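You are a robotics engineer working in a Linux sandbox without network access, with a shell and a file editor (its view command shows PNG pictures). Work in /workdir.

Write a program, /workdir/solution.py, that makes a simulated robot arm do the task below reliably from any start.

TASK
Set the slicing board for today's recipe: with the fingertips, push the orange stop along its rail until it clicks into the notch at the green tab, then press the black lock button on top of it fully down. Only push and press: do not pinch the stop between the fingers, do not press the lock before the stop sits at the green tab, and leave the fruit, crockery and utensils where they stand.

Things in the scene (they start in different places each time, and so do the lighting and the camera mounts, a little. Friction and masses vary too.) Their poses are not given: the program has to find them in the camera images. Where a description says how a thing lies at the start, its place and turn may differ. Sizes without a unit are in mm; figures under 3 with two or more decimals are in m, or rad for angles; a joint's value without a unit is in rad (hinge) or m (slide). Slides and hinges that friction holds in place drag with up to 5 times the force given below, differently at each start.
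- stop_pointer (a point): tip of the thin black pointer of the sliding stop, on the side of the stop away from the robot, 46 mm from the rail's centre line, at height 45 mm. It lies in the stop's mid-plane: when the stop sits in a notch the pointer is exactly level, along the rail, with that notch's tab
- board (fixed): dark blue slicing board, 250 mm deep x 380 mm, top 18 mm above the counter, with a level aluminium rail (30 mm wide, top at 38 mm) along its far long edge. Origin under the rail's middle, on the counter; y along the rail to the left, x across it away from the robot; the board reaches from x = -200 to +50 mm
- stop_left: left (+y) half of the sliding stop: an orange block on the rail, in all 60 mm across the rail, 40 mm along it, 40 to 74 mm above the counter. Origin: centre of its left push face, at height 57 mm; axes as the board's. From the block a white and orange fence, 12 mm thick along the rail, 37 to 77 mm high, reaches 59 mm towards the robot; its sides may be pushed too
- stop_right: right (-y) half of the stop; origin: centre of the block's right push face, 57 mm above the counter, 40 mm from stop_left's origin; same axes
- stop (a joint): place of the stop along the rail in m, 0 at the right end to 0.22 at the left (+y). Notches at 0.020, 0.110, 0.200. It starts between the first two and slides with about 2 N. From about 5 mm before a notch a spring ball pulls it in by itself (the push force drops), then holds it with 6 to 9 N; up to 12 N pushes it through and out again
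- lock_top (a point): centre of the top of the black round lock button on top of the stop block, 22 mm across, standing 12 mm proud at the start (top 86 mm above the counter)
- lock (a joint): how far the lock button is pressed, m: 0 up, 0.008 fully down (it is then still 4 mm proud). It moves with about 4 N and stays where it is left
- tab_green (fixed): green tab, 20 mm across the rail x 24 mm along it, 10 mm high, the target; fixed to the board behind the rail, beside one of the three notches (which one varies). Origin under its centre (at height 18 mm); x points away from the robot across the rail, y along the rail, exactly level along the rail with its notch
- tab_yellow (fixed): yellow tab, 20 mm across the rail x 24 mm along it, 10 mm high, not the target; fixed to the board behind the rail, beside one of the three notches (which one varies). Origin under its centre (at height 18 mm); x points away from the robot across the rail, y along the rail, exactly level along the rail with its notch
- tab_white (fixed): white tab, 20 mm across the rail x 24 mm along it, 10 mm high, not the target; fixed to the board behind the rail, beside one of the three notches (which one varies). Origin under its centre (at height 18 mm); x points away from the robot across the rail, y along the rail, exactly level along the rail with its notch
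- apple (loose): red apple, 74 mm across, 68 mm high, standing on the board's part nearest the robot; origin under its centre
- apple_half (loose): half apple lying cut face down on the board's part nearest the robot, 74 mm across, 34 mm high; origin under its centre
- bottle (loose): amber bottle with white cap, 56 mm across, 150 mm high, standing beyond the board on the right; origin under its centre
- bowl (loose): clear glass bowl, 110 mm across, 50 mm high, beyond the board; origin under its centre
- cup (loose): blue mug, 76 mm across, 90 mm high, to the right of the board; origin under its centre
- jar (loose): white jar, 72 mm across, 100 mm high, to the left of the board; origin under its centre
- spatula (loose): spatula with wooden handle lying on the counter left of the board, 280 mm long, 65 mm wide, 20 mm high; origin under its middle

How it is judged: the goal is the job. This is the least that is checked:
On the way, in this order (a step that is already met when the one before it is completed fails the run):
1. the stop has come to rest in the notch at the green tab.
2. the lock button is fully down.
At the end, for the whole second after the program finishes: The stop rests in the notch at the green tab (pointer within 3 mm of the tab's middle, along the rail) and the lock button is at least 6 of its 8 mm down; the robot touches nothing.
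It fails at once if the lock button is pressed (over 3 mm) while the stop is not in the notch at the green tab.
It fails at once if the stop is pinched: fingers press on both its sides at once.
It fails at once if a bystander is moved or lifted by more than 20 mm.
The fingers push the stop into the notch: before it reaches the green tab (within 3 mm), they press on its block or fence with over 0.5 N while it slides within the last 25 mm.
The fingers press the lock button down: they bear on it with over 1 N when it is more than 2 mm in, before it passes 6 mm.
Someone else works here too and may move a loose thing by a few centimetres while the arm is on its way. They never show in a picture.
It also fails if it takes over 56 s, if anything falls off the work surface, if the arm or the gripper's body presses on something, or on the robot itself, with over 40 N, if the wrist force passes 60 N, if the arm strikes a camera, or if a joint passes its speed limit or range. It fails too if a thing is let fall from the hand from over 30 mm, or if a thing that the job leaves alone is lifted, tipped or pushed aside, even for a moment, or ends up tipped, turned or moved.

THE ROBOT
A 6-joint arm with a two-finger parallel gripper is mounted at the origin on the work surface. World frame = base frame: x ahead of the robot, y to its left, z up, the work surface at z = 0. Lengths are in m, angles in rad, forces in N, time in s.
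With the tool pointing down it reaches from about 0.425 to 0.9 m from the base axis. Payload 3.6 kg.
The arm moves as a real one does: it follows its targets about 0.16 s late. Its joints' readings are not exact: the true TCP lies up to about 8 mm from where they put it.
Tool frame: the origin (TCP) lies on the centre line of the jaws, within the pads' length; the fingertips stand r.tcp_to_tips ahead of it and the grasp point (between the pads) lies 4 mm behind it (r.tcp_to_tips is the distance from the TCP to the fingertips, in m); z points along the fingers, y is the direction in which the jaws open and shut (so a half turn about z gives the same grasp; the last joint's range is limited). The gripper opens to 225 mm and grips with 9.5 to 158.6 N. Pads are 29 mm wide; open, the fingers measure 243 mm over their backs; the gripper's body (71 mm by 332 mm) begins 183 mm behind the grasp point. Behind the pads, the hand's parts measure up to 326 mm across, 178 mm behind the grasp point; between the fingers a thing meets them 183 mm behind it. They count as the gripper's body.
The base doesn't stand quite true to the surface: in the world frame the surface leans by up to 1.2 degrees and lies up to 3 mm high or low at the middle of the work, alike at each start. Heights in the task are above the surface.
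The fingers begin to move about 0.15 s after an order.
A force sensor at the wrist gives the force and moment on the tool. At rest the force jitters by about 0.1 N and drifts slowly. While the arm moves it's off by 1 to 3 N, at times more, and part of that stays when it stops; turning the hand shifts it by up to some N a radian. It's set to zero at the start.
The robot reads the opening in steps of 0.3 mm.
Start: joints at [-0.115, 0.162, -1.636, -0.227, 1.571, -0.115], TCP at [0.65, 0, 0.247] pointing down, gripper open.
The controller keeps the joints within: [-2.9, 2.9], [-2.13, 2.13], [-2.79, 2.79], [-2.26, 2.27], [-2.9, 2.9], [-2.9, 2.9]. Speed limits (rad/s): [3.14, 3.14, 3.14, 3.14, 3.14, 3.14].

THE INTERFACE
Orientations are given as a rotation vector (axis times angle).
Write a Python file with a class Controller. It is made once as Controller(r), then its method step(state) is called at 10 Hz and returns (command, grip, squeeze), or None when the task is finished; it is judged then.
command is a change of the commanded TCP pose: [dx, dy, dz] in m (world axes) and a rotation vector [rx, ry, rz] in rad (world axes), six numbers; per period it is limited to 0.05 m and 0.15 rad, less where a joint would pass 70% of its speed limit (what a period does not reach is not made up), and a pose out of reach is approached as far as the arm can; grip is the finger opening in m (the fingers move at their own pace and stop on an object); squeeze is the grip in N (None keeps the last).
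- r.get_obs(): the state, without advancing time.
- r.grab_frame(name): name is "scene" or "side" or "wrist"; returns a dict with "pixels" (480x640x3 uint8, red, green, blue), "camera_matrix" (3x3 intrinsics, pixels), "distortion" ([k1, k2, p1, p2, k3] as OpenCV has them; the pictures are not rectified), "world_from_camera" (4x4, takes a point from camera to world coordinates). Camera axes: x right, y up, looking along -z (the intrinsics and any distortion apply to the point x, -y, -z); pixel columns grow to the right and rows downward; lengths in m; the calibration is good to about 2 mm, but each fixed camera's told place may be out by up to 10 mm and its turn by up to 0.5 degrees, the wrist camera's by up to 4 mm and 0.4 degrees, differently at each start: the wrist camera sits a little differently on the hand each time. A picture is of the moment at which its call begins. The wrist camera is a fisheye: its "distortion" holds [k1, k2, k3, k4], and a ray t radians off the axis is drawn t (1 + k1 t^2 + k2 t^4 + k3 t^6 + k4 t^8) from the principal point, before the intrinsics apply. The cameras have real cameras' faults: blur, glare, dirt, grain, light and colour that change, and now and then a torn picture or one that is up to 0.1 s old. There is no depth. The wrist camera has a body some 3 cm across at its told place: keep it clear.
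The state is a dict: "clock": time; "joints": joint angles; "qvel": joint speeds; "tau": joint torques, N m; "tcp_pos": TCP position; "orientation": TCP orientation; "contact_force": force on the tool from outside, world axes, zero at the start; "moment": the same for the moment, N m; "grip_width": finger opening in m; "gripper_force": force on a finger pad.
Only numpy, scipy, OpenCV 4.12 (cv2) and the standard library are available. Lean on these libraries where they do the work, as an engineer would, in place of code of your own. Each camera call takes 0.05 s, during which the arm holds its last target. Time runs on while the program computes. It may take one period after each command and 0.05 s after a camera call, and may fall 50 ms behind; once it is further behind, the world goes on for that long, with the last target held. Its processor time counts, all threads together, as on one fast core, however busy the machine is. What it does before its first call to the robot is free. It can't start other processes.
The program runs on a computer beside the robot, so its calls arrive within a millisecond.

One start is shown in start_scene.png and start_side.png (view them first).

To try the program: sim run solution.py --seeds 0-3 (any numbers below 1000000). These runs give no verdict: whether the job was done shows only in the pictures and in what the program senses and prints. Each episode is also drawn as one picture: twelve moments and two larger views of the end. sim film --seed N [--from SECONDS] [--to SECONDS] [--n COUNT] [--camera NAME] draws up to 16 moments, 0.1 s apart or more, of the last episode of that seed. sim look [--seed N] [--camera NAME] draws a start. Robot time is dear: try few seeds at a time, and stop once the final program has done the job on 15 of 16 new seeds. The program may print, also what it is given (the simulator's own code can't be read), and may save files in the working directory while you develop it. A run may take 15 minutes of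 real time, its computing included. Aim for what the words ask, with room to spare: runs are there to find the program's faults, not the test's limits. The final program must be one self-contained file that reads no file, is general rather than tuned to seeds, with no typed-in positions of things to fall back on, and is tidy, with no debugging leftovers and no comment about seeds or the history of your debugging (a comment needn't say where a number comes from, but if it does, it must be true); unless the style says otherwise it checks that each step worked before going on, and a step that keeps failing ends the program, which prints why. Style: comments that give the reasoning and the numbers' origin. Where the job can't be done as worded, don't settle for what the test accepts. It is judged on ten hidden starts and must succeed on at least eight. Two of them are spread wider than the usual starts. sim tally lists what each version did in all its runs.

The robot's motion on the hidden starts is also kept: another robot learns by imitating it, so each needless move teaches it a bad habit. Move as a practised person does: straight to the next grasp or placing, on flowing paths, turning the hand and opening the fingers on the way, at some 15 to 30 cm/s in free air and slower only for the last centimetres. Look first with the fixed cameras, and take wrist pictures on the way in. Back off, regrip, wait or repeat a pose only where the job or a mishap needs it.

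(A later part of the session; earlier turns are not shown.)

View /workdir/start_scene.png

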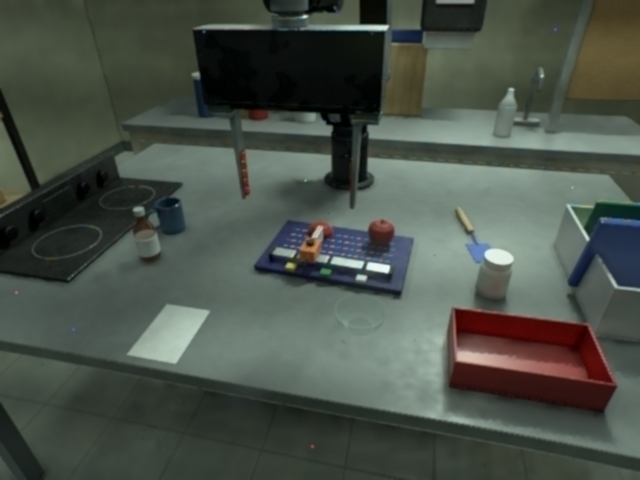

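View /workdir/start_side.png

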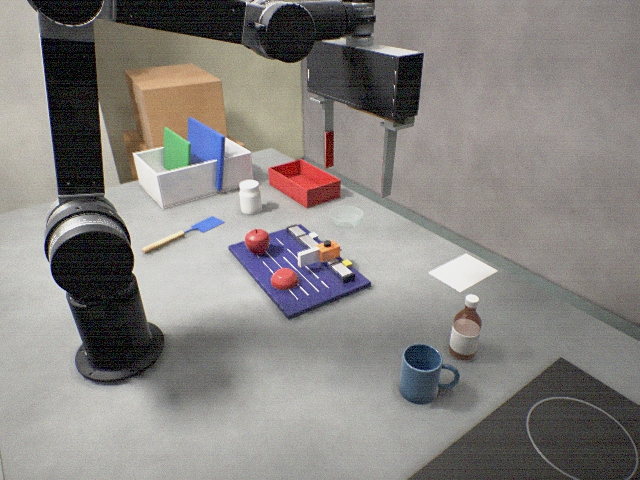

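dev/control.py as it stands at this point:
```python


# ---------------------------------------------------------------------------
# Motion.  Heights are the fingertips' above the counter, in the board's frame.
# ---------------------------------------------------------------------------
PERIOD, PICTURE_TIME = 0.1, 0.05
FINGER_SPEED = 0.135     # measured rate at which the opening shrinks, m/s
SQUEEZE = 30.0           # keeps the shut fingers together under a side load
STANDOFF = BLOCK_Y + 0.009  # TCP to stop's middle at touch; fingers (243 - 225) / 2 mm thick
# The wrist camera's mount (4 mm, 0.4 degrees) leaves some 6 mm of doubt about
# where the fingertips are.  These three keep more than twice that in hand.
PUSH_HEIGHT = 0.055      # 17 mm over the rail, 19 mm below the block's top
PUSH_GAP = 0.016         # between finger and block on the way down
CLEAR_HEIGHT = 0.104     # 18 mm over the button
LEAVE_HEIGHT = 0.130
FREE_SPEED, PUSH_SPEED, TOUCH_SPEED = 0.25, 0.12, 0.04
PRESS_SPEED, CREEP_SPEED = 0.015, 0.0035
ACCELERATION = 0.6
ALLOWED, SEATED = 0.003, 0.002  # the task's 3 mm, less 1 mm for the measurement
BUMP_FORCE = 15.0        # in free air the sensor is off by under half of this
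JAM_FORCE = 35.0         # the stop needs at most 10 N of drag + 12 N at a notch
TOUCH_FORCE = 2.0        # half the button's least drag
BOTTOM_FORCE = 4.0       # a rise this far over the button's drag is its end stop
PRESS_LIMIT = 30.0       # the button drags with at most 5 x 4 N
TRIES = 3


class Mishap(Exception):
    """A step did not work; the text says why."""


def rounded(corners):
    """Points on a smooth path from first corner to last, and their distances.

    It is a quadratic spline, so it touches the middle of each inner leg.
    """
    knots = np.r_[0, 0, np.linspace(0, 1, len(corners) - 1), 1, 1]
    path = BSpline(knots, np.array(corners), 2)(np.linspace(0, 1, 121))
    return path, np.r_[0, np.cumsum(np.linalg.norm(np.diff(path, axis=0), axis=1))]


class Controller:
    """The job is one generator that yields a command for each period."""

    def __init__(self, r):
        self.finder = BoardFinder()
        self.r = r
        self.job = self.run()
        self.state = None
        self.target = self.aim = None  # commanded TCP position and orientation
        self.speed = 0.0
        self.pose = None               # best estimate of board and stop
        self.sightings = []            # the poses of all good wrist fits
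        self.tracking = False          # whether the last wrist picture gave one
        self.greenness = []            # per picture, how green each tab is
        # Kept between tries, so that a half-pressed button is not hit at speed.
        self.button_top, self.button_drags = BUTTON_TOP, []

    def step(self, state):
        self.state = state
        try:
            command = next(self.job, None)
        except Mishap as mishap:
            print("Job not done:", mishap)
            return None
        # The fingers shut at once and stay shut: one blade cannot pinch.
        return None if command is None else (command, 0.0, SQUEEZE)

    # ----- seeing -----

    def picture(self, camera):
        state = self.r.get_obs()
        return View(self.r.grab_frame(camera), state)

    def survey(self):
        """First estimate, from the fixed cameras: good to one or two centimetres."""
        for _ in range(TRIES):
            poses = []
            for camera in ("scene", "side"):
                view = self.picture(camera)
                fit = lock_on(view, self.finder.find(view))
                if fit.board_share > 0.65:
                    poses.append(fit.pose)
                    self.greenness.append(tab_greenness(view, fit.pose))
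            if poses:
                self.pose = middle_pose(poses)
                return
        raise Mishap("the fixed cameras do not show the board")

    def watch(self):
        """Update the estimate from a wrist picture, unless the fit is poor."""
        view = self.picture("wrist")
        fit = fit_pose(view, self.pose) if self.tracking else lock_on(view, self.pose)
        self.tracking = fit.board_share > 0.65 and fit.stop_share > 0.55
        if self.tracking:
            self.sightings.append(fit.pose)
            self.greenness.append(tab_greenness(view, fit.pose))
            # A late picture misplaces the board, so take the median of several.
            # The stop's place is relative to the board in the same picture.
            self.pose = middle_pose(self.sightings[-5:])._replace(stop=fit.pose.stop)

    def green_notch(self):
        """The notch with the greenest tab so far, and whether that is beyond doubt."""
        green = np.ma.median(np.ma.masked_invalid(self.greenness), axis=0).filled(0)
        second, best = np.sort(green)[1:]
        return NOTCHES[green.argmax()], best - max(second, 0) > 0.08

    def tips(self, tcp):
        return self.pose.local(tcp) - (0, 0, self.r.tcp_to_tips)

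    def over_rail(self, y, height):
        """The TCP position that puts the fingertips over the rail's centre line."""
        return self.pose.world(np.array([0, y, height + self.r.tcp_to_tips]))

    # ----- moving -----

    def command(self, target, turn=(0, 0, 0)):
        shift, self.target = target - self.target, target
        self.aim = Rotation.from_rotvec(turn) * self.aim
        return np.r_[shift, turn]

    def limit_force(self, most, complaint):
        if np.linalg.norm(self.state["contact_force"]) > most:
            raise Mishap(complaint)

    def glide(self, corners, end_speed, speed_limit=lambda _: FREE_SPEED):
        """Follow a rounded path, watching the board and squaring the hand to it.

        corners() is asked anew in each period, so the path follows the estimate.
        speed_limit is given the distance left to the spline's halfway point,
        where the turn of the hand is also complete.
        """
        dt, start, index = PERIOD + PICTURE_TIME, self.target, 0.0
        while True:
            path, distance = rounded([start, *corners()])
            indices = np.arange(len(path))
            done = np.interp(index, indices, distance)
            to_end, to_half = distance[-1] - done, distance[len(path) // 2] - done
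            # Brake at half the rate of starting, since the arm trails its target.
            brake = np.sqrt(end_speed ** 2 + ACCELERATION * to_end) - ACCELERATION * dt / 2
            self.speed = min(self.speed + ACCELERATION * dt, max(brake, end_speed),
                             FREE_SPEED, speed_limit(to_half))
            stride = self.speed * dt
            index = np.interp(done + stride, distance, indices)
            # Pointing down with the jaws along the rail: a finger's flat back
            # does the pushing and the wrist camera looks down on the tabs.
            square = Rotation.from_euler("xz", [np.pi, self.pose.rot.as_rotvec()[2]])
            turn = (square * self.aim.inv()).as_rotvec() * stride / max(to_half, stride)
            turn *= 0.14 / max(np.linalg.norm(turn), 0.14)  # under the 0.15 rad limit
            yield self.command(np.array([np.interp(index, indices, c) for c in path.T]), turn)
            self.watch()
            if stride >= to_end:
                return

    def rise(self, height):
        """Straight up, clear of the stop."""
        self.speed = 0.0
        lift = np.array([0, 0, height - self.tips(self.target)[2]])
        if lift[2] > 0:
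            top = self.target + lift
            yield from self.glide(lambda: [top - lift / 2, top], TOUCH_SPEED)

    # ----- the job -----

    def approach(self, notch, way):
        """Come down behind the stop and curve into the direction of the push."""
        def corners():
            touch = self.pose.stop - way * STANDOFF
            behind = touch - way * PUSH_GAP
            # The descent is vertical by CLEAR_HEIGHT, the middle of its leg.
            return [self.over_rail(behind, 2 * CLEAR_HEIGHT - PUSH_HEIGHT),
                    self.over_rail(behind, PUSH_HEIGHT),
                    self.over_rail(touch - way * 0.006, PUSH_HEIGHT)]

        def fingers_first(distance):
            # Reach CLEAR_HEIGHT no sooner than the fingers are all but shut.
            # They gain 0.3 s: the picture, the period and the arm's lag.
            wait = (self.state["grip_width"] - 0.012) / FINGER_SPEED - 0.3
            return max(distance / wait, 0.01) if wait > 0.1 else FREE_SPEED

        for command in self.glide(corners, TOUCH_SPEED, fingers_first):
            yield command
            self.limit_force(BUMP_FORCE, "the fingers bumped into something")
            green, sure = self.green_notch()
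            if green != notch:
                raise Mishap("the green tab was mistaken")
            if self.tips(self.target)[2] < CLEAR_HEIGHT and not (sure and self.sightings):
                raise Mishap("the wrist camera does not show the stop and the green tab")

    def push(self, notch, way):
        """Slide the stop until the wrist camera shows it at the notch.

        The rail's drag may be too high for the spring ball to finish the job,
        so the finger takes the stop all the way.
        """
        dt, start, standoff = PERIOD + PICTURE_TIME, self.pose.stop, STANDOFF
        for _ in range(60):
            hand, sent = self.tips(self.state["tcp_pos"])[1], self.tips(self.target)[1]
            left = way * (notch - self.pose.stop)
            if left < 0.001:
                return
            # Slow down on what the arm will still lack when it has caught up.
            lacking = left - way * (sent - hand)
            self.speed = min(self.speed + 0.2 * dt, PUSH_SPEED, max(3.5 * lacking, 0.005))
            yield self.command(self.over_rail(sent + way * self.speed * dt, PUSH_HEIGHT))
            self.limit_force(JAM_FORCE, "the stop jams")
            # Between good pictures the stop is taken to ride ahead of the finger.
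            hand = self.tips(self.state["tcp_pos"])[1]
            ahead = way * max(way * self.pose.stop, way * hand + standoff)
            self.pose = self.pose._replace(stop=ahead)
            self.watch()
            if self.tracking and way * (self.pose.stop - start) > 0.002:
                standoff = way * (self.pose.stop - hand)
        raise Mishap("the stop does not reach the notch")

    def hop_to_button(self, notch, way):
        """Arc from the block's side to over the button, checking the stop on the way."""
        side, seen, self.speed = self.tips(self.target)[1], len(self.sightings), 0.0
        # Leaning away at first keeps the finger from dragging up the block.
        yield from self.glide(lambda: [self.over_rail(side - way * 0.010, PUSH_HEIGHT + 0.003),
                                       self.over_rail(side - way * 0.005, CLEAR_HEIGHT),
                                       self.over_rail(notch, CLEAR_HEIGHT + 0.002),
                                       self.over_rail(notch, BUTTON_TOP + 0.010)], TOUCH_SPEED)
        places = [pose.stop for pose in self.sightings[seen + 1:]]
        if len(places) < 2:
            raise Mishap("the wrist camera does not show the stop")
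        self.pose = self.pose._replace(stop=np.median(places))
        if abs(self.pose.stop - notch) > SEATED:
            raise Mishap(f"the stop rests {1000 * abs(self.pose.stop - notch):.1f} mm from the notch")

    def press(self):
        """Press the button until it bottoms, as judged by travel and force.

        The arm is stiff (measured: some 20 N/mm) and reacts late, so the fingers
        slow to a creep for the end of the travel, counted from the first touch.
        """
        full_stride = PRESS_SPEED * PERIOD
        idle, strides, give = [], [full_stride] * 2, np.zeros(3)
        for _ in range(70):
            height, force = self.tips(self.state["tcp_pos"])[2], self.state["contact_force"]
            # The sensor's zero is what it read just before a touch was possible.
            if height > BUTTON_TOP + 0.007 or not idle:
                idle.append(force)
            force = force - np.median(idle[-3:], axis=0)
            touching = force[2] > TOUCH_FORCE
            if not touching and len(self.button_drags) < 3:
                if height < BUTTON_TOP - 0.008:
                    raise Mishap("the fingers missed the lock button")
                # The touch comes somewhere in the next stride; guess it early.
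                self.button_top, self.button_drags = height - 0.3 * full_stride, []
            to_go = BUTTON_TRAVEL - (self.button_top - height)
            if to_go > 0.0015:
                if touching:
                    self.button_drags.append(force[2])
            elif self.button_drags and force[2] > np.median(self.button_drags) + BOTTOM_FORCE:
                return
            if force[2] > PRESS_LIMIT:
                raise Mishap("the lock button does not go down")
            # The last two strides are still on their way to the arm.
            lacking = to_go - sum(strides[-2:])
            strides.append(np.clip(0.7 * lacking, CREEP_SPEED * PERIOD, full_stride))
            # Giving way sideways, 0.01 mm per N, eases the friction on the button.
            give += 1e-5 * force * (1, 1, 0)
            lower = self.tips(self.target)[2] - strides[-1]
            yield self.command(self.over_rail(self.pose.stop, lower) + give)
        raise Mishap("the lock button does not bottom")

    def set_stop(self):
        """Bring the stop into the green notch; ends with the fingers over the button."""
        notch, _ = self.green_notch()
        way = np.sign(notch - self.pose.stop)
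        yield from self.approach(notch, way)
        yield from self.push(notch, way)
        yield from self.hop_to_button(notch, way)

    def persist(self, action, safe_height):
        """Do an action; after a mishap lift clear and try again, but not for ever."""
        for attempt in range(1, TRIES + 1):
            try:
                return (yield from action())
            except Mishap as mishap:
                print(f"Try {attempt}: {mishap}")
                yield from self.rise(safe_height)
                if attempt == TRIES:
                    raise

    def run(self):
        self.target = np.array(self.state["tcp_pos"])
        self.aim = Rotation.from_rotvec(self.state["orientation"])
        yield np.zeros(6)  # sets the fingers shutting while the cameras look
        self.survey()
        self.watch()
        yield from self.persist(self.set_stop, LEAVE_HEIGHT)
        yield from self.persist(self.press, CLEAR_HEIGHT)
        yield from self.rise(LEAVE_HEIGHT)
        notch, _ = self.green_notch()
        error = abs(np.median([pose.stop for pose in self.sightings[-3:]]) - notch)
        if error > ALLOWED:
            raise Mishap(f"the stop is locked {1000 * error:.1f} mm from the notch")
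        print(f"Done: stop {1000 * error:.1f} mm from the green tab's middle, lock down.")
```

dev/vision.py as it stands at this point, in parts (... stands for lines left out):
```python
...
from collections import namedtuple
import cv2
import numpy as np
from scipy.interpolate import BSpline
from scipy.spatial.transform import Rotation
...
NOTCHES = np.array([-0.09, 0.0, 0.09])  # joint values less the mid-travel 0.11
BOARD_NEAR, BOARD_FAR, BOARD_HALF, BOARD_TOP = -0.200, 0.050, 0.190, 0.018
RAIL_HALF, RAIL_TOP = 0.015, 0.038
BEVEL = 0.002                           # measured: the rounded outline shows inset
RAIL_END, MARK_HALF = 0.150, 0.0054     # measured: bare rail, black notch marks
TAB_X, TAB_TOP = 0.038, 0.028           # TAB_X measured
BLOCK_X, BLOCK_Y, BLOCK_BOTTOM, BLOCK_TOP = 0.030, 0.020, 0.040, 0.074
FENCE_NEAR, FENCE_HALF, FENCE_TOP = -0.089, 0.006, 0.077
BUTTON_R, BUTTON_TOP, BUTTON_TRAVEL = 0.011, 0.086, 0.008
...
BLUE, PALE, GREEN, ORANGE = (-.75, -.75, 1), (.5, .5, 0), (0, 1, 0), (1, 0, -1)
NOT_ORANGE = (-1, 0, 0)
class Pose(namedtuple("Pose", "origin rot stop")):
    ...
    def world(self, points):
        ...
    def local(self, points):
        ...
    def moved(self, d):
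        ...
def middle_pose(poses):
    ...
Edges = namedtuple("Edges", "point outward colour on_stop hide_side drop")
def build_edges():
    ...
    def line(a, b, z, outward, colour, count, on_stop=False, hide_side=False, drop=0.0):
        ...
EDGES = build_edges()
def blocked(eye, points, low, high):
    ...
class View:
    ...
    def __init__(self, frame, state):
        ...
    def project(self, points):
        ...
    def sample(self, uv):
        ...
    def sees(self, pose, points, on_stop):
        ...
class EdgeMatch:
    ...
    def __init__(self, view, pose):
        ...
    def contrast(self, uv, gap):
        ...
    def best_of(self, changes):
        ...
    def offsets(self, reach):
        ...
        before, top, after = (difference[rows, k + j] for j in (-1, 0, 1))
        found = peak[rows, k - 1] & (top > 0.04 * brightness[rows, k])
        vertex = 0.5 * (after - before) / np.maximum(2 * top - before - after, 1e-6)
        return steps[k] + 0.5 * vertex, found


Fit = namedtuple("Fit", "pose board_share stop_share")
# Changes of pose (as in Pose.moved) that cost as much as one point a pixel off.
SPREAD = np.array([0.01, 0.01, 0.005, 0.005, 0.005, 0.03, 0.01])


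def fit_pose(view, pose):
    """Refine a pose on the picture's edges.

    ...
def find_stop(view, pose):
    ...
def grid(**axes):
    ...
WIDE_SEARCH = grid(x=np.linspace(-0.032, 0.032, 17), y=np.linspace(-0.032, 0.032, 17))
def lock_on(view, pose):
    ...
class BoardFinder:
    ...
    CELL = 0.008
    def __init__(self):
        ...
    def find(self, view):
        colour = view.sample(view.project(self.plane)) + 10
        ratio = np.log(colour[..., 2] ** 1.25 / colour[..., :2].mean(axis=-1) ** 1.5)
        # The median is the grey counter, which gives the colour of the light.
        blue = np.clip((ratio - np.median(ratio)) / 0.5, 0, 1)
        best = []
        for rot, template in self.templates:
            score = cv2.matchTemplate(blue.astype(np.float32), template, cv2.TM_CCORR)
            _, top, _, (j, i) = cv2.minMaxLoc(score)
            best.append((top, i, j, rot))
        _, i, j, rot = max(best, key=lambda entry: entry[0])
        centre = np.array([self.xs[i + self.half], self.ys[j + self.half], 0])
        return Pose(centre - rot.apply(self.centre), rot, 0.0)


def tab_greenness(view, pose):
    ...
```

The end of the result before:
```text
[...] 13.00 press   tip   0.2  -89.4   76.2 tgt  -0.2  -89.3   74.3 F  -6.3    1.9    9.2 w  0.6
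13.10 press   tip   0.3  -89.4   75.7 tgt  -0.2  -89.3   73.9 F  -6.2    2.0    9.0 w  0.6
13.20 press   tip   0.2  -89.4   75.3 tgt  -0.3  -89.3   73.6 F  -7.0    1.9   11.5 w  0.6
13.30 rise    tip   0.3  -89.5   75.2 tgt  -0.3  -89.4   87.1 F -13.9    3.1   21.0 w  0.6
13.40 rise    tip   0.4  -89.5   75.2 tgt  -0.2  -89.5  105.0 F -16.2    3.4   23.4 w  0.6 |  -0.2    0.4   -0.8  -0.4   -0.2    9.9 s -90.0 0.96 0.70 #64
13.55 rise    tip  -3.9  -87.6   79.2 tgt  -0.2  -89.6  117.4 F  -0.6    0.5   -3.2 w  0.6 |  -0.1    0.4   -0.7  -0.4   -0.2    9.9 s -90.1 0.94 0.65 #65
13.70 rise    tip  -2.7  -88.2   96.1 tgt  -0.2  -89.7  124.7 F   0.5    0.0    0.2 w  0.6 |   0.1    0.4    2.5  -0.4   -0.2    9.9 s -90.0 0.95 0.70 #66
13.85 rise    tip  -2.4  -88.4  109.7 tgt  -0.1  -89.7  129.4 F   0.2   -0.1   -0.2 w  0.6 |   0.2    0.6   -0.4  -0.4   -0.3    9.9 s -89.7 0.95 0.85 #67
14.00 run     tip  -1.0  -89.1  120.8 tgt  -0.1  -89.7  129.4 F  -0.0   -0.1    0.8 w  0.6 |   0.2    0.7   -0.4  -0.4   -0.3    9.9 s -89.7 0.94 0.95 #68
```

```bash
cd /workdir; cat > dev/fruit.py <<'E'
import sys,pickle; sys.path.insert(0,'dev')
from vision import *
rows=[]
for run in range(9):
    log,fr=pickle.load(open(f'data/run{run}.pkl','rb')); Ls=[L for L in log if 'fit' in L]; ims=[]
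    for L in (Ls[0],Ls[6],Ls[10],Ls[-1]):
        o,r,s=L['fit'][:3]; P=Pose(o,Rotation.from_rotvec(r),s); f=fr[L['frame']]; v=View(f,f['state'])
        X,Y=np.meshgrid(np.arange(.02,-.17,-.001),np.arange(.19,-.19,-.001),indexing='ij')
        im=v.sample(v.project(P.world(np.stack([X,Y,X*0+.045],-1).reshape(-1,3))).reshape(*X.shape,2)); im=(255*(im/255)**.7).astype(np.uint8)
        im[109,::3]=(255,255,0); ims.append(im)
    rows.append(np.hstack(ims))
cv2.imwrite('dev/a.png',np.vstack(rows)[...,::-1])
E
python3 dev/fruit.py
```

View /workdir/dev/a.png

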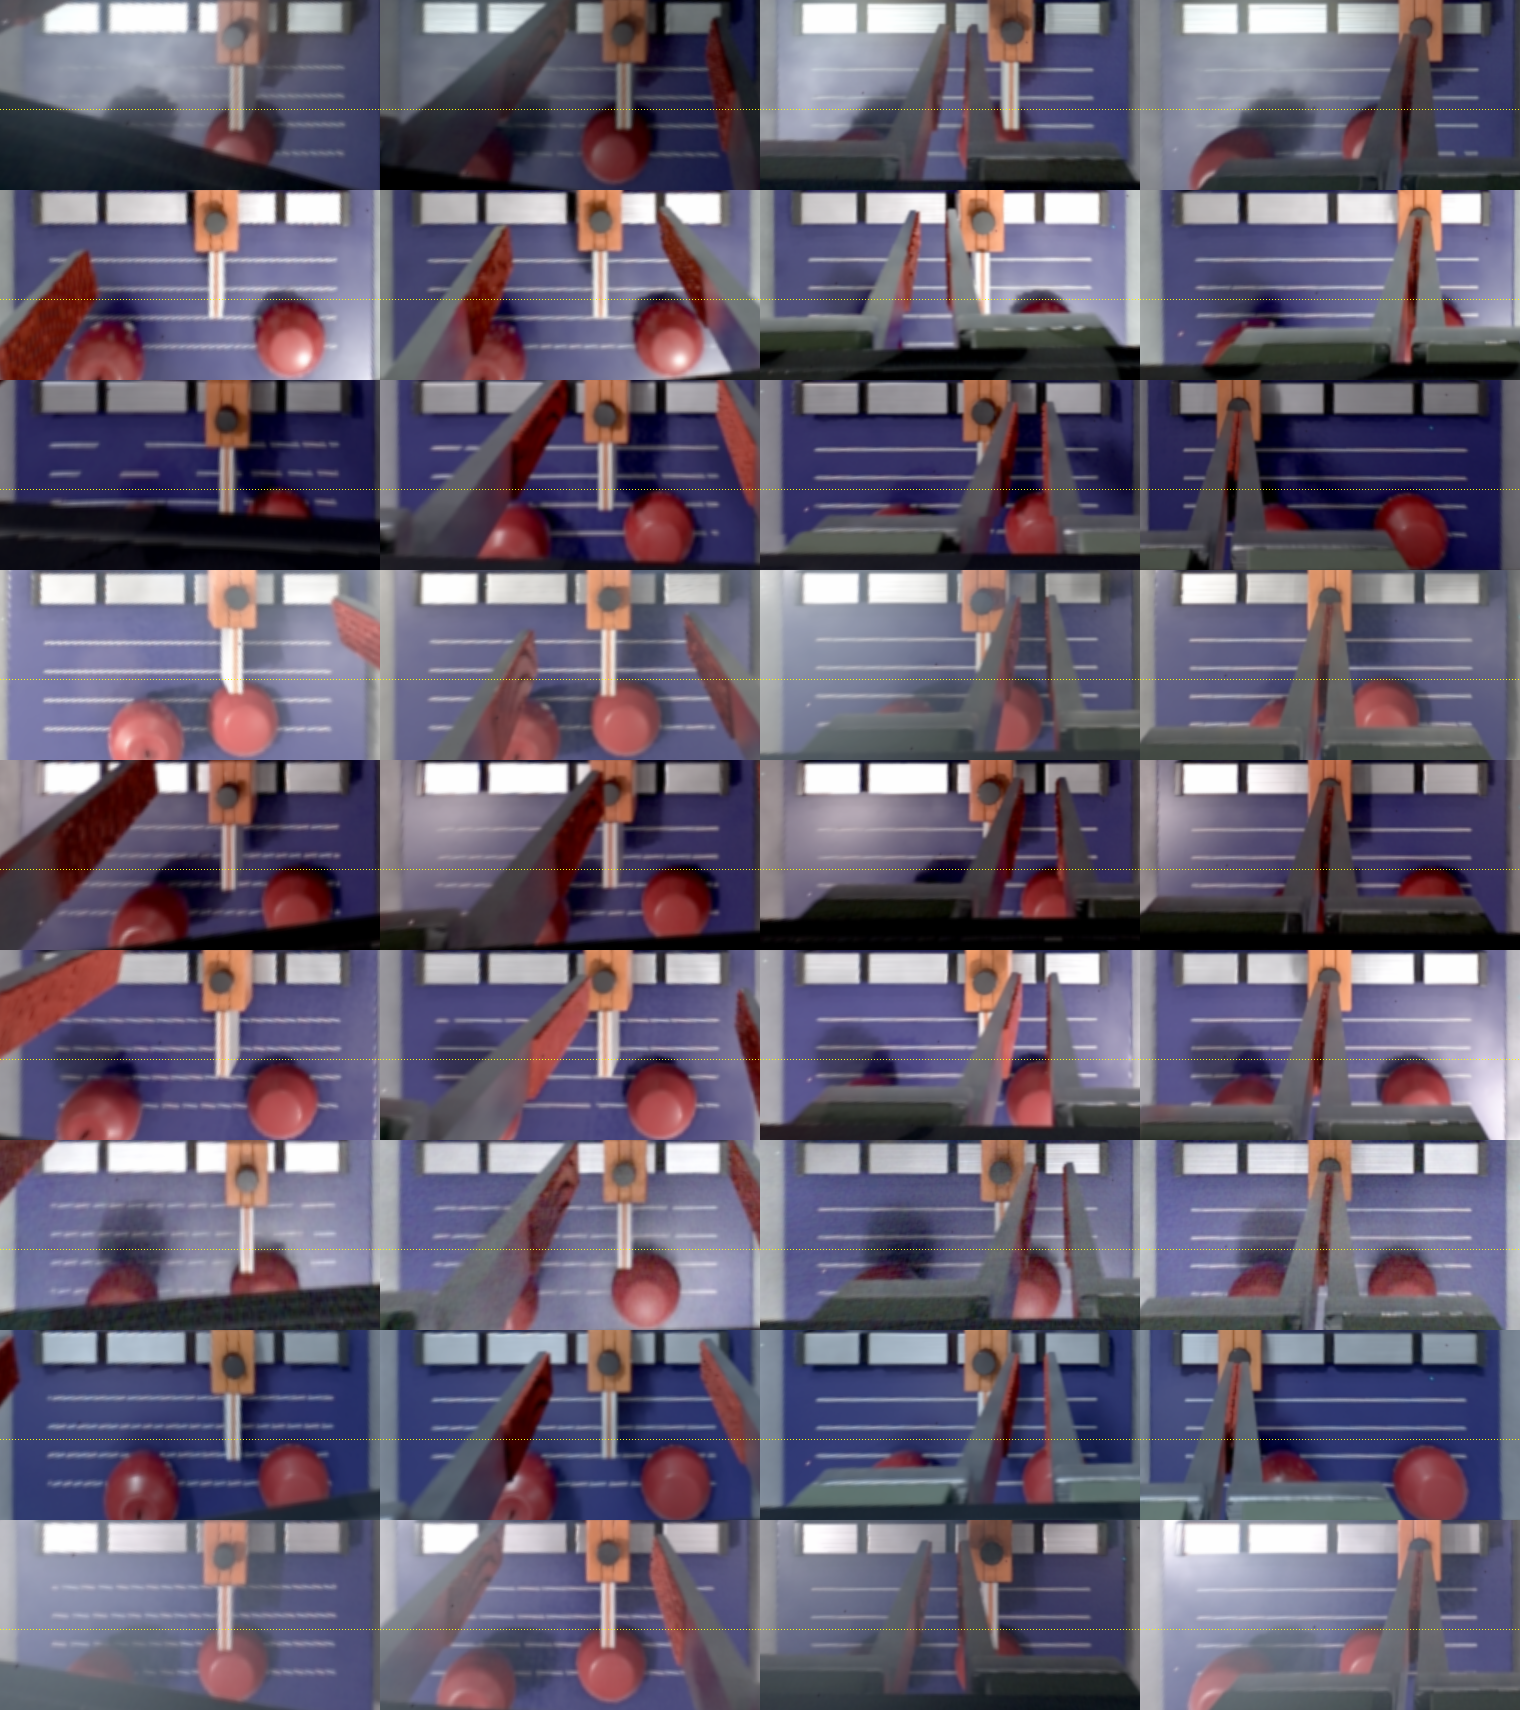

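```bash
cd /workdir; cat dev/vision.py dev/control.py > solution.py; python3 - <<'E'
s=open('solution.py').read()
def rep(a,b):
    global s
    assert s.count(a)==1,a
    s=s.replace(a,b)
rep("""# where the fingertips are.  These three keep more than twice that in hand.""","""# where the fingertips are.  The next three keep over twice that in hand.""")
rep("LEAVE_HEIGHT = 0.130\n","LEAVE_HEIGHT = 0.130     # well clear, and the camera sees the stop again\n")
rep("PRESS_SPEED, CREEP_SPEED = 0.015, 0.0035\n","PRESS_SPEED = 0.015      # a touch is located to within 1.5 mm\nCREEP_SPEED = 0.0035     # meeting the end stop adds some 10 N at this speed\n")
rep("""                return
            if force[2] > PRESS_LIMIT""","""                return self.button_top - height
            if force[2] > PRESS_LIMIT""")
rep("        yield from self.persist(self.press, CLEAR_HEIGHT)","        travel = yield from self.persist(self.press, CLEAR_HEIGHT)")
rep("""        print(f"Done: stop {1000 * error:.1f} mm from the green tab's middle, lock down.")""","""        print(f"Done: stop {1000 * error:.1f} mm from the green tab's middle, "
              f"lock bottomed after about {1000 * travel:.0f} mm.")""")
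rep("""        slow to a creep for the end of the travel, counted from the first touch.
""","""        slow to a creep for the end of the travel, counted from the first touch.
        Returns the travel.
""")
rep("""        ratio = np.log(colour[..., 2] ** 1.25""","""        # High where the colour is blue and, less so, where it is dark.
        ratio = np.log(colour[..., 2] ** 1.25""")
rep("""        self.tracking = fit.board_share > 0.65 and fit.stop_share > 0.55""","""        self.tracking = fit.board_share > GOOD_BOARD and fit.stop_share > GOOD_STOP""")
rep("if fit.board_share > 0.65:","if fit.board_share > GOOD_BOARD:")
rep('''# Changes of pose (as in Pose.moved)''','''# A right fit has most points on edges; one that has slipped along the rail
# keeps only the lengthwise edges, about half.
GOOD_BOARD, GOOD_STOP = 0.65, 0.55
# Changes of pose (as in Pose.moved)''')
rep("""        second, best = np.sort(green)[1:]
""","""        second, best = np.sort(green)[1:]
        # Green reads 0.1 in glare and up to 0.6; the others stay below 0.02.
""")
rep('''    def push(self, notch, way):''','''    def push(self, notch, way):''')
rep("""            if left < 0.001:
""","""            if left < 0.001:  # the arm's lag supplies most of this millimetre
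""")
rep("""        places = [pose.stop""","""        # In the first picture the stop may still be moving.
        places = [pose.stop""")
open('solution.py','w').write(s)
E
python3 -m pyflakes solution.py 2>&1 | head; awk 'length>100' solution.py; cat solution.py
```

```text
            line((x, notch - 0.009), (x, notch + 0.009), TAB_TOP, (sign, 0), GREEN, 3, hide_side=True)
            line((TAB_X - 0.008, y), (TAB_X + 0.008, y), TAB_TOP, (0, sign), GREEN, 3, hide_side=True)
        self.plane = np.stack(np.meshgrid(self.xs, self.ys, BOARD_TOP / 2, indexing="ij"), -1)[:, :, 0]
    patch = np.array([(TAB_X + x, y, TAB_TOP) for x in (-0.004, 0, 0.004) for y in (-0.005, 0, 0.005)])
            raise Mishap(f"the stop rests {1000 * abs(self.pose.stop - notch):.1f} mm from the notch")
"""Push the slicing board's stop into the notch at the green tab, then lock it.

The fixed cameras find the board.  From then on a model of its edges is fitted
to every wrist picture, which gives the board's pose as the arm itself sees it
(so the arm's own errors cancel) and the stop's place along the rail.  The shut
fingers come down behind the stop, push it until the pictures show it at the
notch, hop on to the lock button and press until the force shows it has bottomed.
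"""
from collections import namedtuple

import cv2
import numpy as np
from scipy.interpolate import BSpline
from scipy.spatial.transform import Rotation

cv2.setNumThreads(1)

# ---------------------------------------------------------------------------
# The board, in its own frame (m).  Sizes are the task's unless marked
# "measured", which means read off rectified wrist pictures.
# ---------------------------------------------------------------------------
NOTCHES = np.array([-0.09, 0.0, 0.09])  # joint values less the mid-travel 0.11
BOARD_NEAR, BOARD_FAR, BOARD_HALF, BOARD_TOP = -0.200, 0.050, 0.190, 0.018
RAIL_HALF, RAIL_TOP = 0.015, 0.038
BEVEL = 0.002                           # measured: the rounded outline shows inset
RAIL_END, MARK_HALF = 0.150, 0.0054     # measured: bare rail, black notch marks
TAB_X, TAB_TOP = 0.038, 0.028           # TAB_X measured
BLOCK_X, BLOCK_Y, BLOCK_BOTTOM, BLOCK_TOP = 0.030, 0.020, 0.040, 0.074
FENCE_NEAR, FENCE_HALF, FENCE_TOP = -0.089, 0.006, 0.077
BUTTON_R, BUTTON_TOP, BUTTON_TRAVEL = 0.011, 0.086, 0.008

# Weights on (R, G, B) that make the inner side of an edge the brighter one.
BLUE, PALE, GREEN, ORANGE = (-.75, -.75, 1), (.5, .5, 0), (0, 1, 0), (1, 0, -1)
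NOT_ORANGE = (-1, 0, 0)


class Pose(namedtuple("Pose", "origin rot stop")):
    """The board's place and turn in the world, and the stop's y on the rail."""

    def world(self, points):
        return self.rot.apply(points) + self.origin

    def local(self, points):
        return self.rot.apply(points - self.origin, inverse=True)

    def moved(self, d):
        """Changed by d: shift (3) and turn (3) in board axes, stop travel (1)."""
        return Pose(self.world(d[:3]), self.rot * Rotation.from_rotvec(d[3:6]),
                    self.stop + d[6])


def middle_pose(poses):
    turn = np.median([p.rot.as_rotvec() for p in poses], axis=0)
    return Pose(np.median([p.origin for p in poses], axis=0), Rotation.from_rotvec(turn),
                np.median([p.stop for p in poses]))


Edges = namedtuple("Edges", "point outward colour on_stop hide_side drop")


def build_edges():
    """Points on the level edges of the board and stop that show in pictures.

    A top edge whose side face is turned to the camera has two edges close
    together.  It is either left out (hide_side), or, where top and side have
    one colour, replaced by the foot of that side, `drop` lower.
    """
    rows = []

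    def line(a, b, z, outward, colour, count, on_stop=False, hide_side=False, drop=0.0):
        for k in (np.arange(count) + 0.5) / count:
            x, y = np.add(a, k * np.subtract(b, a))
            rows.append(((x, y, z), (*outward, 0), colour, on_stop, hide_side, drop))

    for sign, x in ((1, BOARD_FAR - BEVEL), (-1, BOARD_NEAR + BEVEL)):
        line((x, -BOARD_HALF), (x, BOARD_HALF), BOARD_TOP, (sign, 0), BLUE, 20, drop=BOARD_TOP)
    for sign in (1, -1):
        y = sign * (BOARD_HALF - BEVEL)
        line((BOARD_NEAR, y), (BOARD_FAR, y), BOARD_TOP, (0, sign), BLUE, 14, drop=BOARD_TOP)
        ends = np.r_[-RAIL_END, np.add.outer(NOTCHES, [-MARK_HALF, MARK_HALF]).ravel(), RAIL_END]
        for y0, y1 in ends.reshape(-1, 2):
            x, y = sign * RAIL_HALF, y1 if sign > 0 else y0
            line((x, y0), (x, y1), RAIL_TOP, (sign, 0), PALE, 5)
            count = 3 if abs(y) == RAIL_END else 6
            line((-0.012, y), (0.012, y), RAIL_TOP, (0, sign), PALE, count)
        for notch in NOTCHES:
            x, y = TAB_X + sign * 0.010, notch + sign * 0.012
            line((x, notch - 0.009), (x, notch + 0.009), TAB_TOP, (sign, 0), GREEN, 3, hide_side=True)
            line((TAB_X - 0.008, y), (TAB_X + 0.008, y), TAB_TOP, (0, sign), GREEN, 3, hide_side=True)
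        y = sign * BLOCK_Y
        line((-0.027, y), (0.027, y), BLOCK_TOP, (0, sign), ORANGE, 10, True, hide_side=True)
        y = sign * FENCE_HALF
        line((FENCE_NEAR, y), (-0.035, y), FENCE_TOP, (0, sign), PALE, 6, True, hide_side=True)
    for angle in np.linspace(0, 2 * np.pi, 20, endpoint=False):
        out = np.array([np.cos(angle), np.sin(angle)])
        line(BUTTON_R * out, BUTTON_R * out, BUTTON_TOP, out, NOT_ORANGE, 1, True,
             drop=BUTTON_TOP - BLOCK_TOP)
    return Edges(*map(np.array, zip(*rows)))


EDGES = build_edges()


def blocked(eye, points, low, high):
    """Which sight lines from eye to points pass through the box low..high."""
    ray = points - eye + 1e-12
    a, b = (np.asarray(low) - eye) / ray, (np.asarray(high) - eye) / ray
    enter, leave = np.minimum(a, b).max(axis=1), np.maximum(a, b).min(axis=1)
    return (enter < leave) & (enter < 1) & (leave > 0)


class View:
    """One picture, with the camera model and the hand's pose at that moment."""

    def __init__(self, frame, state):
        self.image = cv2.GaussianBlur(frame["pixels"].astype(np.float32), (0, 0), 0.7)
        self.matrix = np.asarray(frame["camera_matrix"], float)
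        self.distortion = np.asarray(frame["distortion"], float)
        self.eye = frame["world_from_camera"][:3, 3]
        self.axes = frame["world_from_camera"][:3, :3] * [1, -1, -1]  # OpenCV's
        self.tcp = np.array(state["tcp_pos"])
        self.hand = Rotation.from_rotvec(state["orientation"])
        self.opening = state["grip_width"]

    def project(self, points):
        cam = ((points - self.eye) @ self.axes).reshape(-1, 1, 3)
        model = cv2.fisheye if len(self.distortion) == 4 else cv2
        uv = model.projectPoints(cam, np.zeros(3), np.zeros(3), self.matrix, self.distortion)[0]
        return uv.reshape(*points.shape[:-1], 2)

    def sample(self, uv):
        """Colours at the pixel positions uv, of shape (rows, ..., 2)."""
        grid = uv.reshape(len(uv), -1, 2).astype(np.float32)
        colours = cv2.remap(self.image, grid, None, cv2.INTER_LINEAR,
                            borderMode=cv2.BORDER_REPLICATE)
        return colours.reshape(*uv.shape[:-1], 3)

    def sees(self, pose, points, on_stop):
        """Which board-frame points are hidden by neither the hand nor the stop."""
        world = pose.world(points)
        eye, pts = (self.hand.apply(p - self.tcp, inverse=True) for p in (self.eye, world))
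        # Body, finger and finger carriage as boxes that cover them in the wrist
        # picture with a few pixels to spare.  The hand is symmetric in its y.
        hidden = blocked(eye, pts, (-0.036, -0.17, -0.25), (0.036, 0.17, -0.198))
        inner = self.opening / 2 - 0.004
        for mirror in ((1, 1, 1), (1, -1, 1)):
            e, p = eye * mirror, pts * mirror
            hidden |= blocked(e, p, (-0.020, inner, -0.2), (0.020, inner + 0.019, 0.013))
            hidden |= blocked(e, p, (-0.034, inner, -0.2), (0.034, inner + 0.075, -0.175))
        eye, pts = (p - (0, pose.stop, 0) for p in (pose.local(self.eye), points))
        behind = blocked(eye, pts, (-0.034, -0.024, BLOCK_BOTTOM), (0.034, 0.024, 0.080))
        behind |= blocked(eye, pts, (FENCE_NEAR, -0.009, 0.037), (0, 0.009, FENCE_TOP))
        return ~(hidden | (behind & ~on_stop))


class EdgeMatch:
    """The model's visible edge points in one view, linearised about one pose."""

    def __init__(self, view, pose):
        self.view = view
        points = EDGES.point + np.outer(EDGES.on_stop, (0, pose.stop, 0))
        side_shows = np.sum((pose.local(view.eye) - points) * EDGES.outward, axis=1) > 0
        points[:, 2] -= side_shows * EDGES.drop
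        keep = view.sees(pose, points, EDGES.on_stop) & ~(side_shows & EDGES.hide_side)
        points, outward = points[keep], EDGES.outward[keep]
        self.colour, self.on_stop = EDGES.colour[keep], EDGES.on_stop[keep]

        # Pixels per metre along each board axis, by a 0.1 mm difference.
        nudged = points + 1e-4 * np.vstack([np.zeros(3), np.eye(3)])[:, None]
        uv = view.project(pose.world(nudged.reshape(-1, 3))).reshape(4, -1, 2)
        self.uv, slope = uv[0], (uv[1:] - uv[0]).transpose(1, 2, 0) / 1e-4
        along = np.einsum("nij,nj->ni", slope, np.cross((0, 0, 1), outward))
        self.along = along / np.linalg.norm(along, axis=1, keepdims=True)
        normal = self.along[:, ::-1] * (1, -1)
        self.normal = normal * np.sign(np.einsum("ni,nij,nj->n", normal, slope, outward))[:, None]
        # Pixel motion of each point with each of the seven numbers of Pose.moved.
        self.motion = np.concatenate([slope, np.cross(points[:, None], slope),
                                      slope[:, :, 1:2] * self.on_stop[:, None, None]], axis=2)

    def contrast(self, uv, gap):
        """Inner less outer colour at uv (points, places, 2), relative to brightness."""
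        step = gap * self.normal[:, None]
        inner, outer = self.view.sample(uv - step), self.view.sample(uv + step)
        difference = np.einsum("npc,nc->np", inner - outer, self.colour)
        return difference, (inner + outer) @ np.full(3, 1 / 6, np.float32) + 20

    def best_of(self, changes):
        """The change of pose, of those offered, that lays most points on edges."""
        uv = self.uv[:, None] + (self.motion @ changes.T).transpose(0, 2, 1)
        difference, brightness = self.contrast(uv, 2.0)
        return changes[np.tanh(4 * difference / brightness).sum(axis=0).argmax()]

    def offsets(self, reach):
        """Each point's distance in pixels to its edge, and whether it found one."""
        steps = np.arange(-reach, reach + 0.25, 0.5)
        uv = self.uv[:, None] + steps[:, None] * self.normal[:, None]
        difference, brightness = np.mean(
            [self.contrast(uv + k * self.along[:, None], 0.75) for k in (-1, 0, 1)], axis=0)
        mid = difference[:, 1:-1]
        peak = (mid >= difference[:, :-2]) & (mid > difference[:, 2:])
        # Of several edges in reach, the nearer is favoured.
        k = (peak * mid * np.exp(-(steps[1:-1] / reach) ** 2)).argmax(axis=1) + 1
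        rows = np.arange(len(k))
        before, top, after = (difference[rows, k + j] for j in (-1, 0, 1))
        found = peak[rows, k - 1] & (top > 0.04 * brightness[rows, k])
        vertex = 0.5 * (after - before) / np.maximum(2 * top - before - after, 1e-6)
        return steps[k] + 0.5 * vertex, found


Fit = namedtuple("Fit", "pose board_share stop_share")
# A right fit has most points on edges; one that has slipped along the rail
# keeps only the lengthwise edges, about half.
GOOD_BOARD, GOOD_STOP = 0.65, 0.55
# Changes of pose (as in Pose.moved) that cost as much as one point a pixel off.
SPREAD = np.array([0.01, 0.01, 0.005, 0.005, 0.005, 0.03, 0.01])


def fit_pose(view, pose):
    """Refine a pose on the picture's edges.

    The shares are those of the points that end within a pixel of an edge.
    """
    total = np.zeros(7)
    for reach in (6, 3, 2.5):
        match = EdgeMatch(view, pose)
        offset, found = match.offsets(reach)
        slope = np.einsum("ni,nij->nj", match.normal, match.motion) * SPREAD
        # Reweighted least squares in units of the spread.  Stray edges lose their
        # weight (Cauchy); the pull towards the first guess keeps its own.
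        x = np.zeros(7)
        for _ in range(6):
            weight = found / (1 + ((offset - slope @ x) / (reach / 4)) ** 2)
            x = np.linalg.solve((slope.T * weight) @ slope + np.eye(7),
                                slope.T @ (weight * offset) - total)
        total += x
        pose = pose.moved(x * SPREAD)
    good = found & (np.abs(offset - slope @ x) < 1)
    # A few points prove nothing, hence the floors under the counts.
    return Fit(pose, good[~match.on_stop].sum() / max((~match.on_stop).sum(), 60),
               good[match.on_stop].sum() / max(match.on_stop.sum(), 20))


def find_stop(view, pose):
    """The pose with the stop put where the picture shows most orange."""
    places = np.arange(-0.11, 0.111, 0.002)
    top = np.array([(x, y, BLOCK_TOP) for x in (-0.024, -0.017, 0.017, 0.024)
                    for y in np.linspace(-0.018, 0.018, 7)])
    points = (top + np.outer(places, (0, 1, 0))[:, None]).reshape(-1, 3)
    r, g, b = view.sample(view.project(pose.world(points)).reshape(len(places), -1, 2)).T
    # Orange has R > G > B; the red fruit and pads and the yellow tab lack one step.
    orange = np.minimum(r - g, 2 * (g - b)).clip(0).mean(axis=0)
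    weight = (orange - 0.8 * orange.max()).clip(0) + 1e-9
    return pose._replace(stop=np.average(places, weights=weight))


def grid(**axes):
    """All changes of pose made from the given values of x, y and yaw."""
    column = {"x": 0, "y": 1, "yaw": 5}
    values = np.stack(np.meshgrid(*axes.values()), axis=-1).reshape(-1, len(axes))
    changes = np.zeros((len(values), 7))
    changes[:, [column[name] for name in axes]] = values
    return changes


# A camera's told pose can misplace the board by some 25 mm.
WIDE_SEARCH = grid(x=np.linspace(-0.032, 0.032, 17), y=np.linspace(-0.032, 0.032, 17))


def lock_on(view, pose):
    """Fit board and stop in a view, from a guess that is good to about 3 cm."""
    pose = find_stop(view, pose)
    pose = pose.moved(EdgeMatch(view, pose).best_of(WIDE_SEARCH))
    pose = fit_pose(view, pose).pose
    return fit_pose(view, find_stop(view, pose))


class BoardFinder:
    """Finds the blue rectangle in top-down maps made from the fixed cameras."""

    CELL = 0.008

    def __init__(self):
        # The map covers all the counter on which the arm could reach the rail.
        self.xs, self.ys = np.arange(0.0, 1.15, self.CELL), np.arange(-0.6, 0.6, self.CELL)
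        self.plane = np.stack(np.meshgrid(self.xs, self.ys, BOARD_TOP / 2, indexing="ij"), -1)[:, :, 0]
        self.centre = np.array([(BOARD_NEAR + BOARD_FAR) / 2, 0, 0])
        self.half = 33
        offsets = self.CELL * np.arange(-self.half, self.half + 1)
        cells = np.stack(np.meshgrid(offsets, offsets, 0, indexing="ij"), -1).reshape(-1, 3)
        self.templates = []
        for yaw in np.radians(np.arange(-50, 51, 2.5)):
            rot = Rotation.from_euler("z", yaw)
            x, y, _ = np.abs(rot.apply(cells, inverse=True)).T
< truncated lines 299-339 >
...ide load
STANDOFF = BLOCK_Y + 0.009  # TCP to stop's middle at touch; fingers (243 - 225) / 2 mm thick
# The wrist camera's mount (4 mm, 0.4 degrees) leaves some 6 mm of doubt about
# where the fingertips are.  The next three keep over twice that in hand.
PUSH_HEIGHT = 0.055      # 17 mm over the rail, 19 mm below the block's top
PUSH_GAP = 0.016         # between finger and block on the way down
CLEAR_HEIGHT = 0.104     # 18 mm over the button
LEAVE_HEIGHT = 0.130     # well clear, and the camera sees the stop again
FREE_SPEED, PUSH_SPEED, TOUCH_SPEED = 0.25, 0.12, 0.04
PRESS_SPEED = 0.015      # a touch is located to within 1.5 mm
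CREEP_SPEED = 0.0035     # meeting the end stop adds some 10 N at this speed
ACCELERATION = 0.6
ALLOWED, SEATED = 0.003, 0.002  # the task's 3 mm, less 1 mm for the measurement
BUMP_FORCE = 15.0        # in free air the sensor is off by under half of this
JAM_FORCE = 35.0         # the stop needs at most 10 N of drag + 12 N at a notch
TOUCH_FORCE = 2.0        # half the button's least drag
BOTTOM_FORCE = 4.0       # a rise this far over the button's drag is its end stop
PRESS_LIMIT = 30.0       # the button drags with at most 5 x 4 N
TRIES = 3


class Mishap(Exception):
    """A step did not work; the text says why."""


def rounded(corners):
    """Points on a smooth path from first corner to last, and their distances.

    It is a quadratic spline, so it touches the middle of each inner leg.
    """
    knots = np.r_[0, 0, np.linspace(0, 1, len(corners) - 1), 1, 1]
    path = BSpline(knots, np.array(corners), 2)(np.linspace(0, 1, 121))
    return path, np.r_[0, np.cumsum(np.linalg.norm(np.diff(path, axis=0), axis=1))]


class Controller:
    """The job is one generator that yields a command for each period."""

    def __init__(self, r):
        self.finder = BoardFinder()
        self.r = r
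        self.job = self.run()
        self.state = None
        self.target = self.aim = None  # commanded TCP position and orientation
        self.speed = 0.0
        self.pose = None               # best estimate of board and stop
        self.sightings = []            # the poses of all good wrist fits
        self.tracking = False          # whether the last wrist picture gave one
        self.greenness = []            # per picture, how green each tab is
        # Kept between tries, so that a half-pressed button is not hit at speed.
        self.button_top, self.button_drags = BUTTON_TOP, []

    def step(self, state):
        self.state = state
        try:
            command = next(self.job, None)
        except Mishap as mishap:
            print("Job not done:", mishap)
            return None
        # The fingers shut at once and stay shut: one blade cannot pinch.
        return None if command is None else (command, 0.0, SQUEEZE)

    # ----- seeing -----

    def picture(self, camera):
        state = self.r.get_obs()
        return View(self.r.grab_frame(camera), state)

    def survey(self):
        """First estimate, from the fixed cameras: good to one or two centimetres."""
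        for _ in range(TRIES):
            poses = []
            for camera in ("scene", "side"):
                view = self.picture(camera)
                fit = lock_on(view, self.finder.find(view))
                if fit.board_share > GOOD_BOARD:
                    poses.append(fit.pose)
                    self.greenness.append(tab_greenness(view, fit.pose))
            if poses:
                self.pose = middle_pose(poses)
                return
        raise Mishap("the fixed cameras do not show the board")

    def watch(self):
        """Update the estimate from a wrist picture, unless the fit is poor."""
        view = self.picture("wrist")
        fit = fit_pose(view, self.pose) if self.tracking else lock_on(view, self.pose)
        self.tracking = fit.board_share > GOOD_BOARD and fit.stop_share > GOOD_STOP
        if self.tracking:
            self.sightings.append(fit.pose)
            self.greenness.append(tab_greenness(view, fit.pose))
            # A late picture misplaces the board, so take the median of several.
            # The stop's place is relative to the board in the same picture.
            self.pose = middle_pose(self.sightings[-5:])._replace(stop=fit.pose.stop)

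    def green_notch(self):
        """The notch with the greenest tab so far, and whether that is beyond doubt."""
        green = np.ma.median(np.ma.masked_invalid(self.greenness), axis=0).filled(0)
        second, best = np.sort(green)[1:]
        # Green reads 0.1 in glare and up to 0.6; the others stay below 0.02.
        return NOTCHES[green.argmax()], best - max(second, 0) > 0.08

    def tips(self, tcp):
        return self.pose.local(tcp) - (0, 0, self.r.tcp_to_tips)

    def over_rail(self, y, height):
        """The TCP position that puts the fingertips over the rail's centre line."""
        return self.pose.world(np.array([0, y, height + self.r.tcp_to_tips]))

    # ----- moving -----

    def command(self, target, turn=(0, 0, 0)):
        shift, self.target = target - self.target, target
        self.aim = Rotation.from_rotvec(turn) * self.aim
        return np.r_[shift, turn]

    def limit_force(self, most, complaint):
        if np.linalg.norm(self.state["contact_force"]) > most:
            raise Mishap(complaint)

    def glide(self, corners, end_speed, speed_limit=lambda _: FREE_SPEED):
        """Follow a rounded path, watching the board and squaring the hand to it.

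        corners() is asked anew in each period, so the path follows the estimate.
        speed_limit is given the distance left to the spline's halfway point,
        where the turn of the hand is also complete.
        """
        dt, start, index = PERIOD + PICTURE_TIME, self.target, 0.0
        while True:
            path, distance = rounded([start, *corners()])
            indices = np.arange(len(path))
            done = np.interp(index, indices, distance)
            to_end, to_half = distance[-1] - done, distance[len(path) // 2] - done
            # Brake at half the rate of starting, since the arm trails its target.
            brake = np.sqrt(end_speed ** 2 + ACCELERATION * to_end) - ACCELERATION * dt / 2
            self.speed = min(self.speed + ACCELERATION * dt, max(brake, end_speed),
                             FREE_SPEED, speed_limit(to_half))
            stride = self.speed * dt
            index = np.interp(done + stride, distance, indices)
            # Pointing down with the jaws along the rail: a finger's flat back
            # does the pushing and the wrist camera looks down on the tabs.
            square = Rotation.from_euler("xz", [np.pi, self.pose.rot.as_rotvec()[2]])
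            turn = (square * self.aim.inv()).as_rotvec() * stride / max(to_half, stride)
            turn *= 0.14 / max(np.linalg.norm(turn), 0.14)  # under the 0.15 rad limit
            yield self.command(np.array([np.interp(index, indices, c) for c in path.T]), turn)
            self.watch()
            if stride >= to_end:
                return

    def rise(self, height):
        """Straight up, clear of the stop."""
        self.speed = 0.0
        lift = np.array([0, 0, height - self.tips(self.target)[2]])
        if lift[2] > 0:
            top = self.target + lift
            yield from self.glide(lambda: [top - lift / 2, top], TOUCH_SPEED)

    # ----- the job -----

    def approach(self, notch, way):
        """Come down behind the stop and curve into the direction of the push."""
        def corners():
            touch = self.pose.stop - way * STANDOFF
            behind = touch - way * PUSH_GAP
            # The descent is vertical by CLEAR_HEIGHT, the middle of its leg.
            return [self.over_rail(behind, 2 * CLEAR_HEIGHT - PUSH_HEIGHT),
                    self.over_rail(behind, PUSH_HEIGHT),
                    self.over_rail(touch - way * 0.006, PUSH_HEIGHT)]

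        def fingers_first(distance):
            # Reach CLEAR_HEIGHT no sooner than the fingers are all but shut.
            # They gain 0.3 s: the picture, the period and the arm's lag.
            wait = (self.state["grip_width"] - 0.012) / FINGER_SPEED - 0.3
            return max(distance / wait, 0.01) if wait > 0.1 else FREE_SPEED

        for command in self.glide(corners, TOUCH_SPEED, fingers_first):
            yield command
            self.limit_force(BUMP_FORCE, "the fingers bumped into something")
            green, sure = self.green_notch()
            if green != notch:
                raise Mishap("the green tab was mistaken")
            if self.tips(self.target)[2] < CLEAR_HEIGHT and not (sure and self.sightings):
                raise Mishap("the wrist camera does not show the stop and the green tab")

    def push(self, notch, way):
        """Slide the stop until the wrist camera shows it at the notch.

        The rail's drag may be too high for the spring ball to finish the job,
        so the finger takes the stop all the way.
        """
        dt, start, standoff = PERIOD + PICTURE_TIME, self.pose.stop, STANDOFF
        for _ in range(60):
            hand, sent = self.tips(self.state["tcp_pos"])[1], self.tips(self.target)[1]
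            left = way * (notch - self.pose.stop)
            if left < 0.001:  # the arm's lag supplies most of this millimetre
                return
            # Slow down on what the arm will still lack when it has caught up.
            lacking = left - way * (sent - hand)
            self.speed = min(self.speed + 0.2 * dt, PUSH_SPEED, max(3.5 * lacking, 0.005))
            yield self.command(self.over_rail(sent + way * self.speed * dt, PUSH_HEIGHT))
            self.limit_force(JAM_FORCE, "the stop jams")
            # Between good pictures the stop is taken to ride ahead of the finger.
            hand = self.tips(self.state["tcp_pos"])[1]
            ahead = way * max(way * self.pose.stop, way * hand + standoff)
            self.pose = self.pose._replace(stop=ahead)
            self.watch()
            if self.tracking and way * (self.pose.stop - start) > 0.002:
                standoff = way * (self.pose.stop - hand)
        raise Mishap("the stop does not reach the notch")

    def hop_to_button(self, notch, way):
        """Arc from the block's side to over the button, checking the stop on the way."""
        side, seen, self.speed = self.tips(self.target)[1], len(self.sightings), 0.0
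        # Leaning away at first keeps the finger from dragging up the block.
        yield from self.glide(lambda: [self.over_rail(side - way * 0.010, PUSH_HEIGHT + 0.003),
                                       self.over_rail(side - way * 0.005, CLEAR_HEIGHT),
                                       self.over_rail(notch, CLEAR_HEIGHT + 0.002),
                                       self.over_rail(notch, BUTTON_TOP + 0.010)], TOUCH_SPEED)
        # In the first picture the stop may still be moving.
        places = [pose.stop for pose in self.sightings[seen + 1:]]
        if len(places) < 2:
            raise Mishap("the wrist camera does not show the stop")
        self.pose = self.pose._replace(stop=np.median(places))
        if abs(self.pose.stop - notch) > SEATED:
            raise Mishap(f"the stop rests {1000 * abs(self.pose.stop - notch):.1f} mm from the notch")

    def press(self):
        """Press the button until it bottoms, as judged by travel and force.

        The arm is stiff (measured: some 20 N/mm) and reacts late, so the fingers
        slow to a creep for the end of the travel, counted from the first touch.
        Returns the travel.
        """
        full_stride = PRESS_SPEED * PERIOD
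        idle, strides, give = [], [full_stride] * 2, np.zeros(3)
        for _ in range(70):
            height, force = self.tips(self.state["tcp_pos"])[2], self.state["contact_force"]
            # The sensor's zero is what it read just before a touch was possible.
            if height > BUTTON_TOP + 0.007 or not idle:
                idle.append(force)
            force = force - np.median(idle[-3:], axis=0)
            touching = force[2] > TOUCH_FORCE
            if not touching and len(self.button_drags) < 3:
                if height < BUTTON_TOP - 0.008:
                    raise Mishap("the fingers missed the lock button")
                # The touch comes somewhere in the next stride; guess it early.
                self.button_top, self.button_drags = height - 0.3 * full_stride, []
            to_go = BUTTON_TRAVEL - (self.button_top - height)
            if to_go > 0.0015:
                if touching:
                    self.button_drags.append(force[2])
            elif self.button_drags and force[2] > np.median(self.button_drags) + BOTTOM_FORCE:
                return self.button_top - height
            if force[2] > PRESS_LIMIT:
                raise Mishap("the lock button does not go down")
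            # The last two strides are still on their way to the arm.
            lacking = to_go - sum(strides[-2:])
            strides.append(np.clip(0.7 * lacking, CREEP_SPEED * PERIOD, full_stride))
            # Giving way sideways, 0.01 mm per N, eases the friction on the button.
            give += 1e-5 * force * (1, 1, 0)
            lower = self.tips(self.target)[2] - strides[-1]
            yield self.command(self.over_rail(self.pose.stop, lower) + give)
        raise Mishap("the lock button does not bottom")

    def set_stop(self):
        """Bring the stop into the green notch; ends with the fingers over the button."""
        notch, _ = self.green_notch()
        way = np.sign(notch - self.pose.stop)
        yield from self.approach(notch, way)
        yield from self.push(notch, way)
        yield from self.hop_to_button(notch, way)

    def persist(self, action, safe_height):
        """Do an action; after a mishap lift clear and try again, but not for ever."""
        for attempt in range(1, TRIES + 1):
            try:
                return (yield from action())
            except Mishap as mishap:
                print(f"Try {attempt}: {mishap}")
                yield from self.rise(safe_height)
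                if attempt == TRIES:
                    raise

    def run(self):
        self.target = np.array(self.state["tcp_pos"])
        self.aim = Rotation.from_rotvec(self.state["orientation"])
        yield np.zeros(6)  # sets the fingers shutting while the cameras look
        self.survey()
        self.watch()
        yield from self.persist(self.set_stop, LEAVE_HEIGHT)
        travel = yield from self.persist(self.press, CLEAR_HEIGHT)
        yield from self.rise(LEAVE_HEIGHT)
        notch, _ = self.green_notch()
        error = abs(np.median([pose.stop for pose in self.sightings[-3:]]) - notch)
        if error > ALLOWED:
            raise Mishap(f"the stop is locked {1000 * error:.1f} mm from the notch")
        print(f"Done: stop {1000 * error:.1f} mm from the green tab's middle, "
              f"lock bottomed after about {1000 * travel:.0f} mm.")
```

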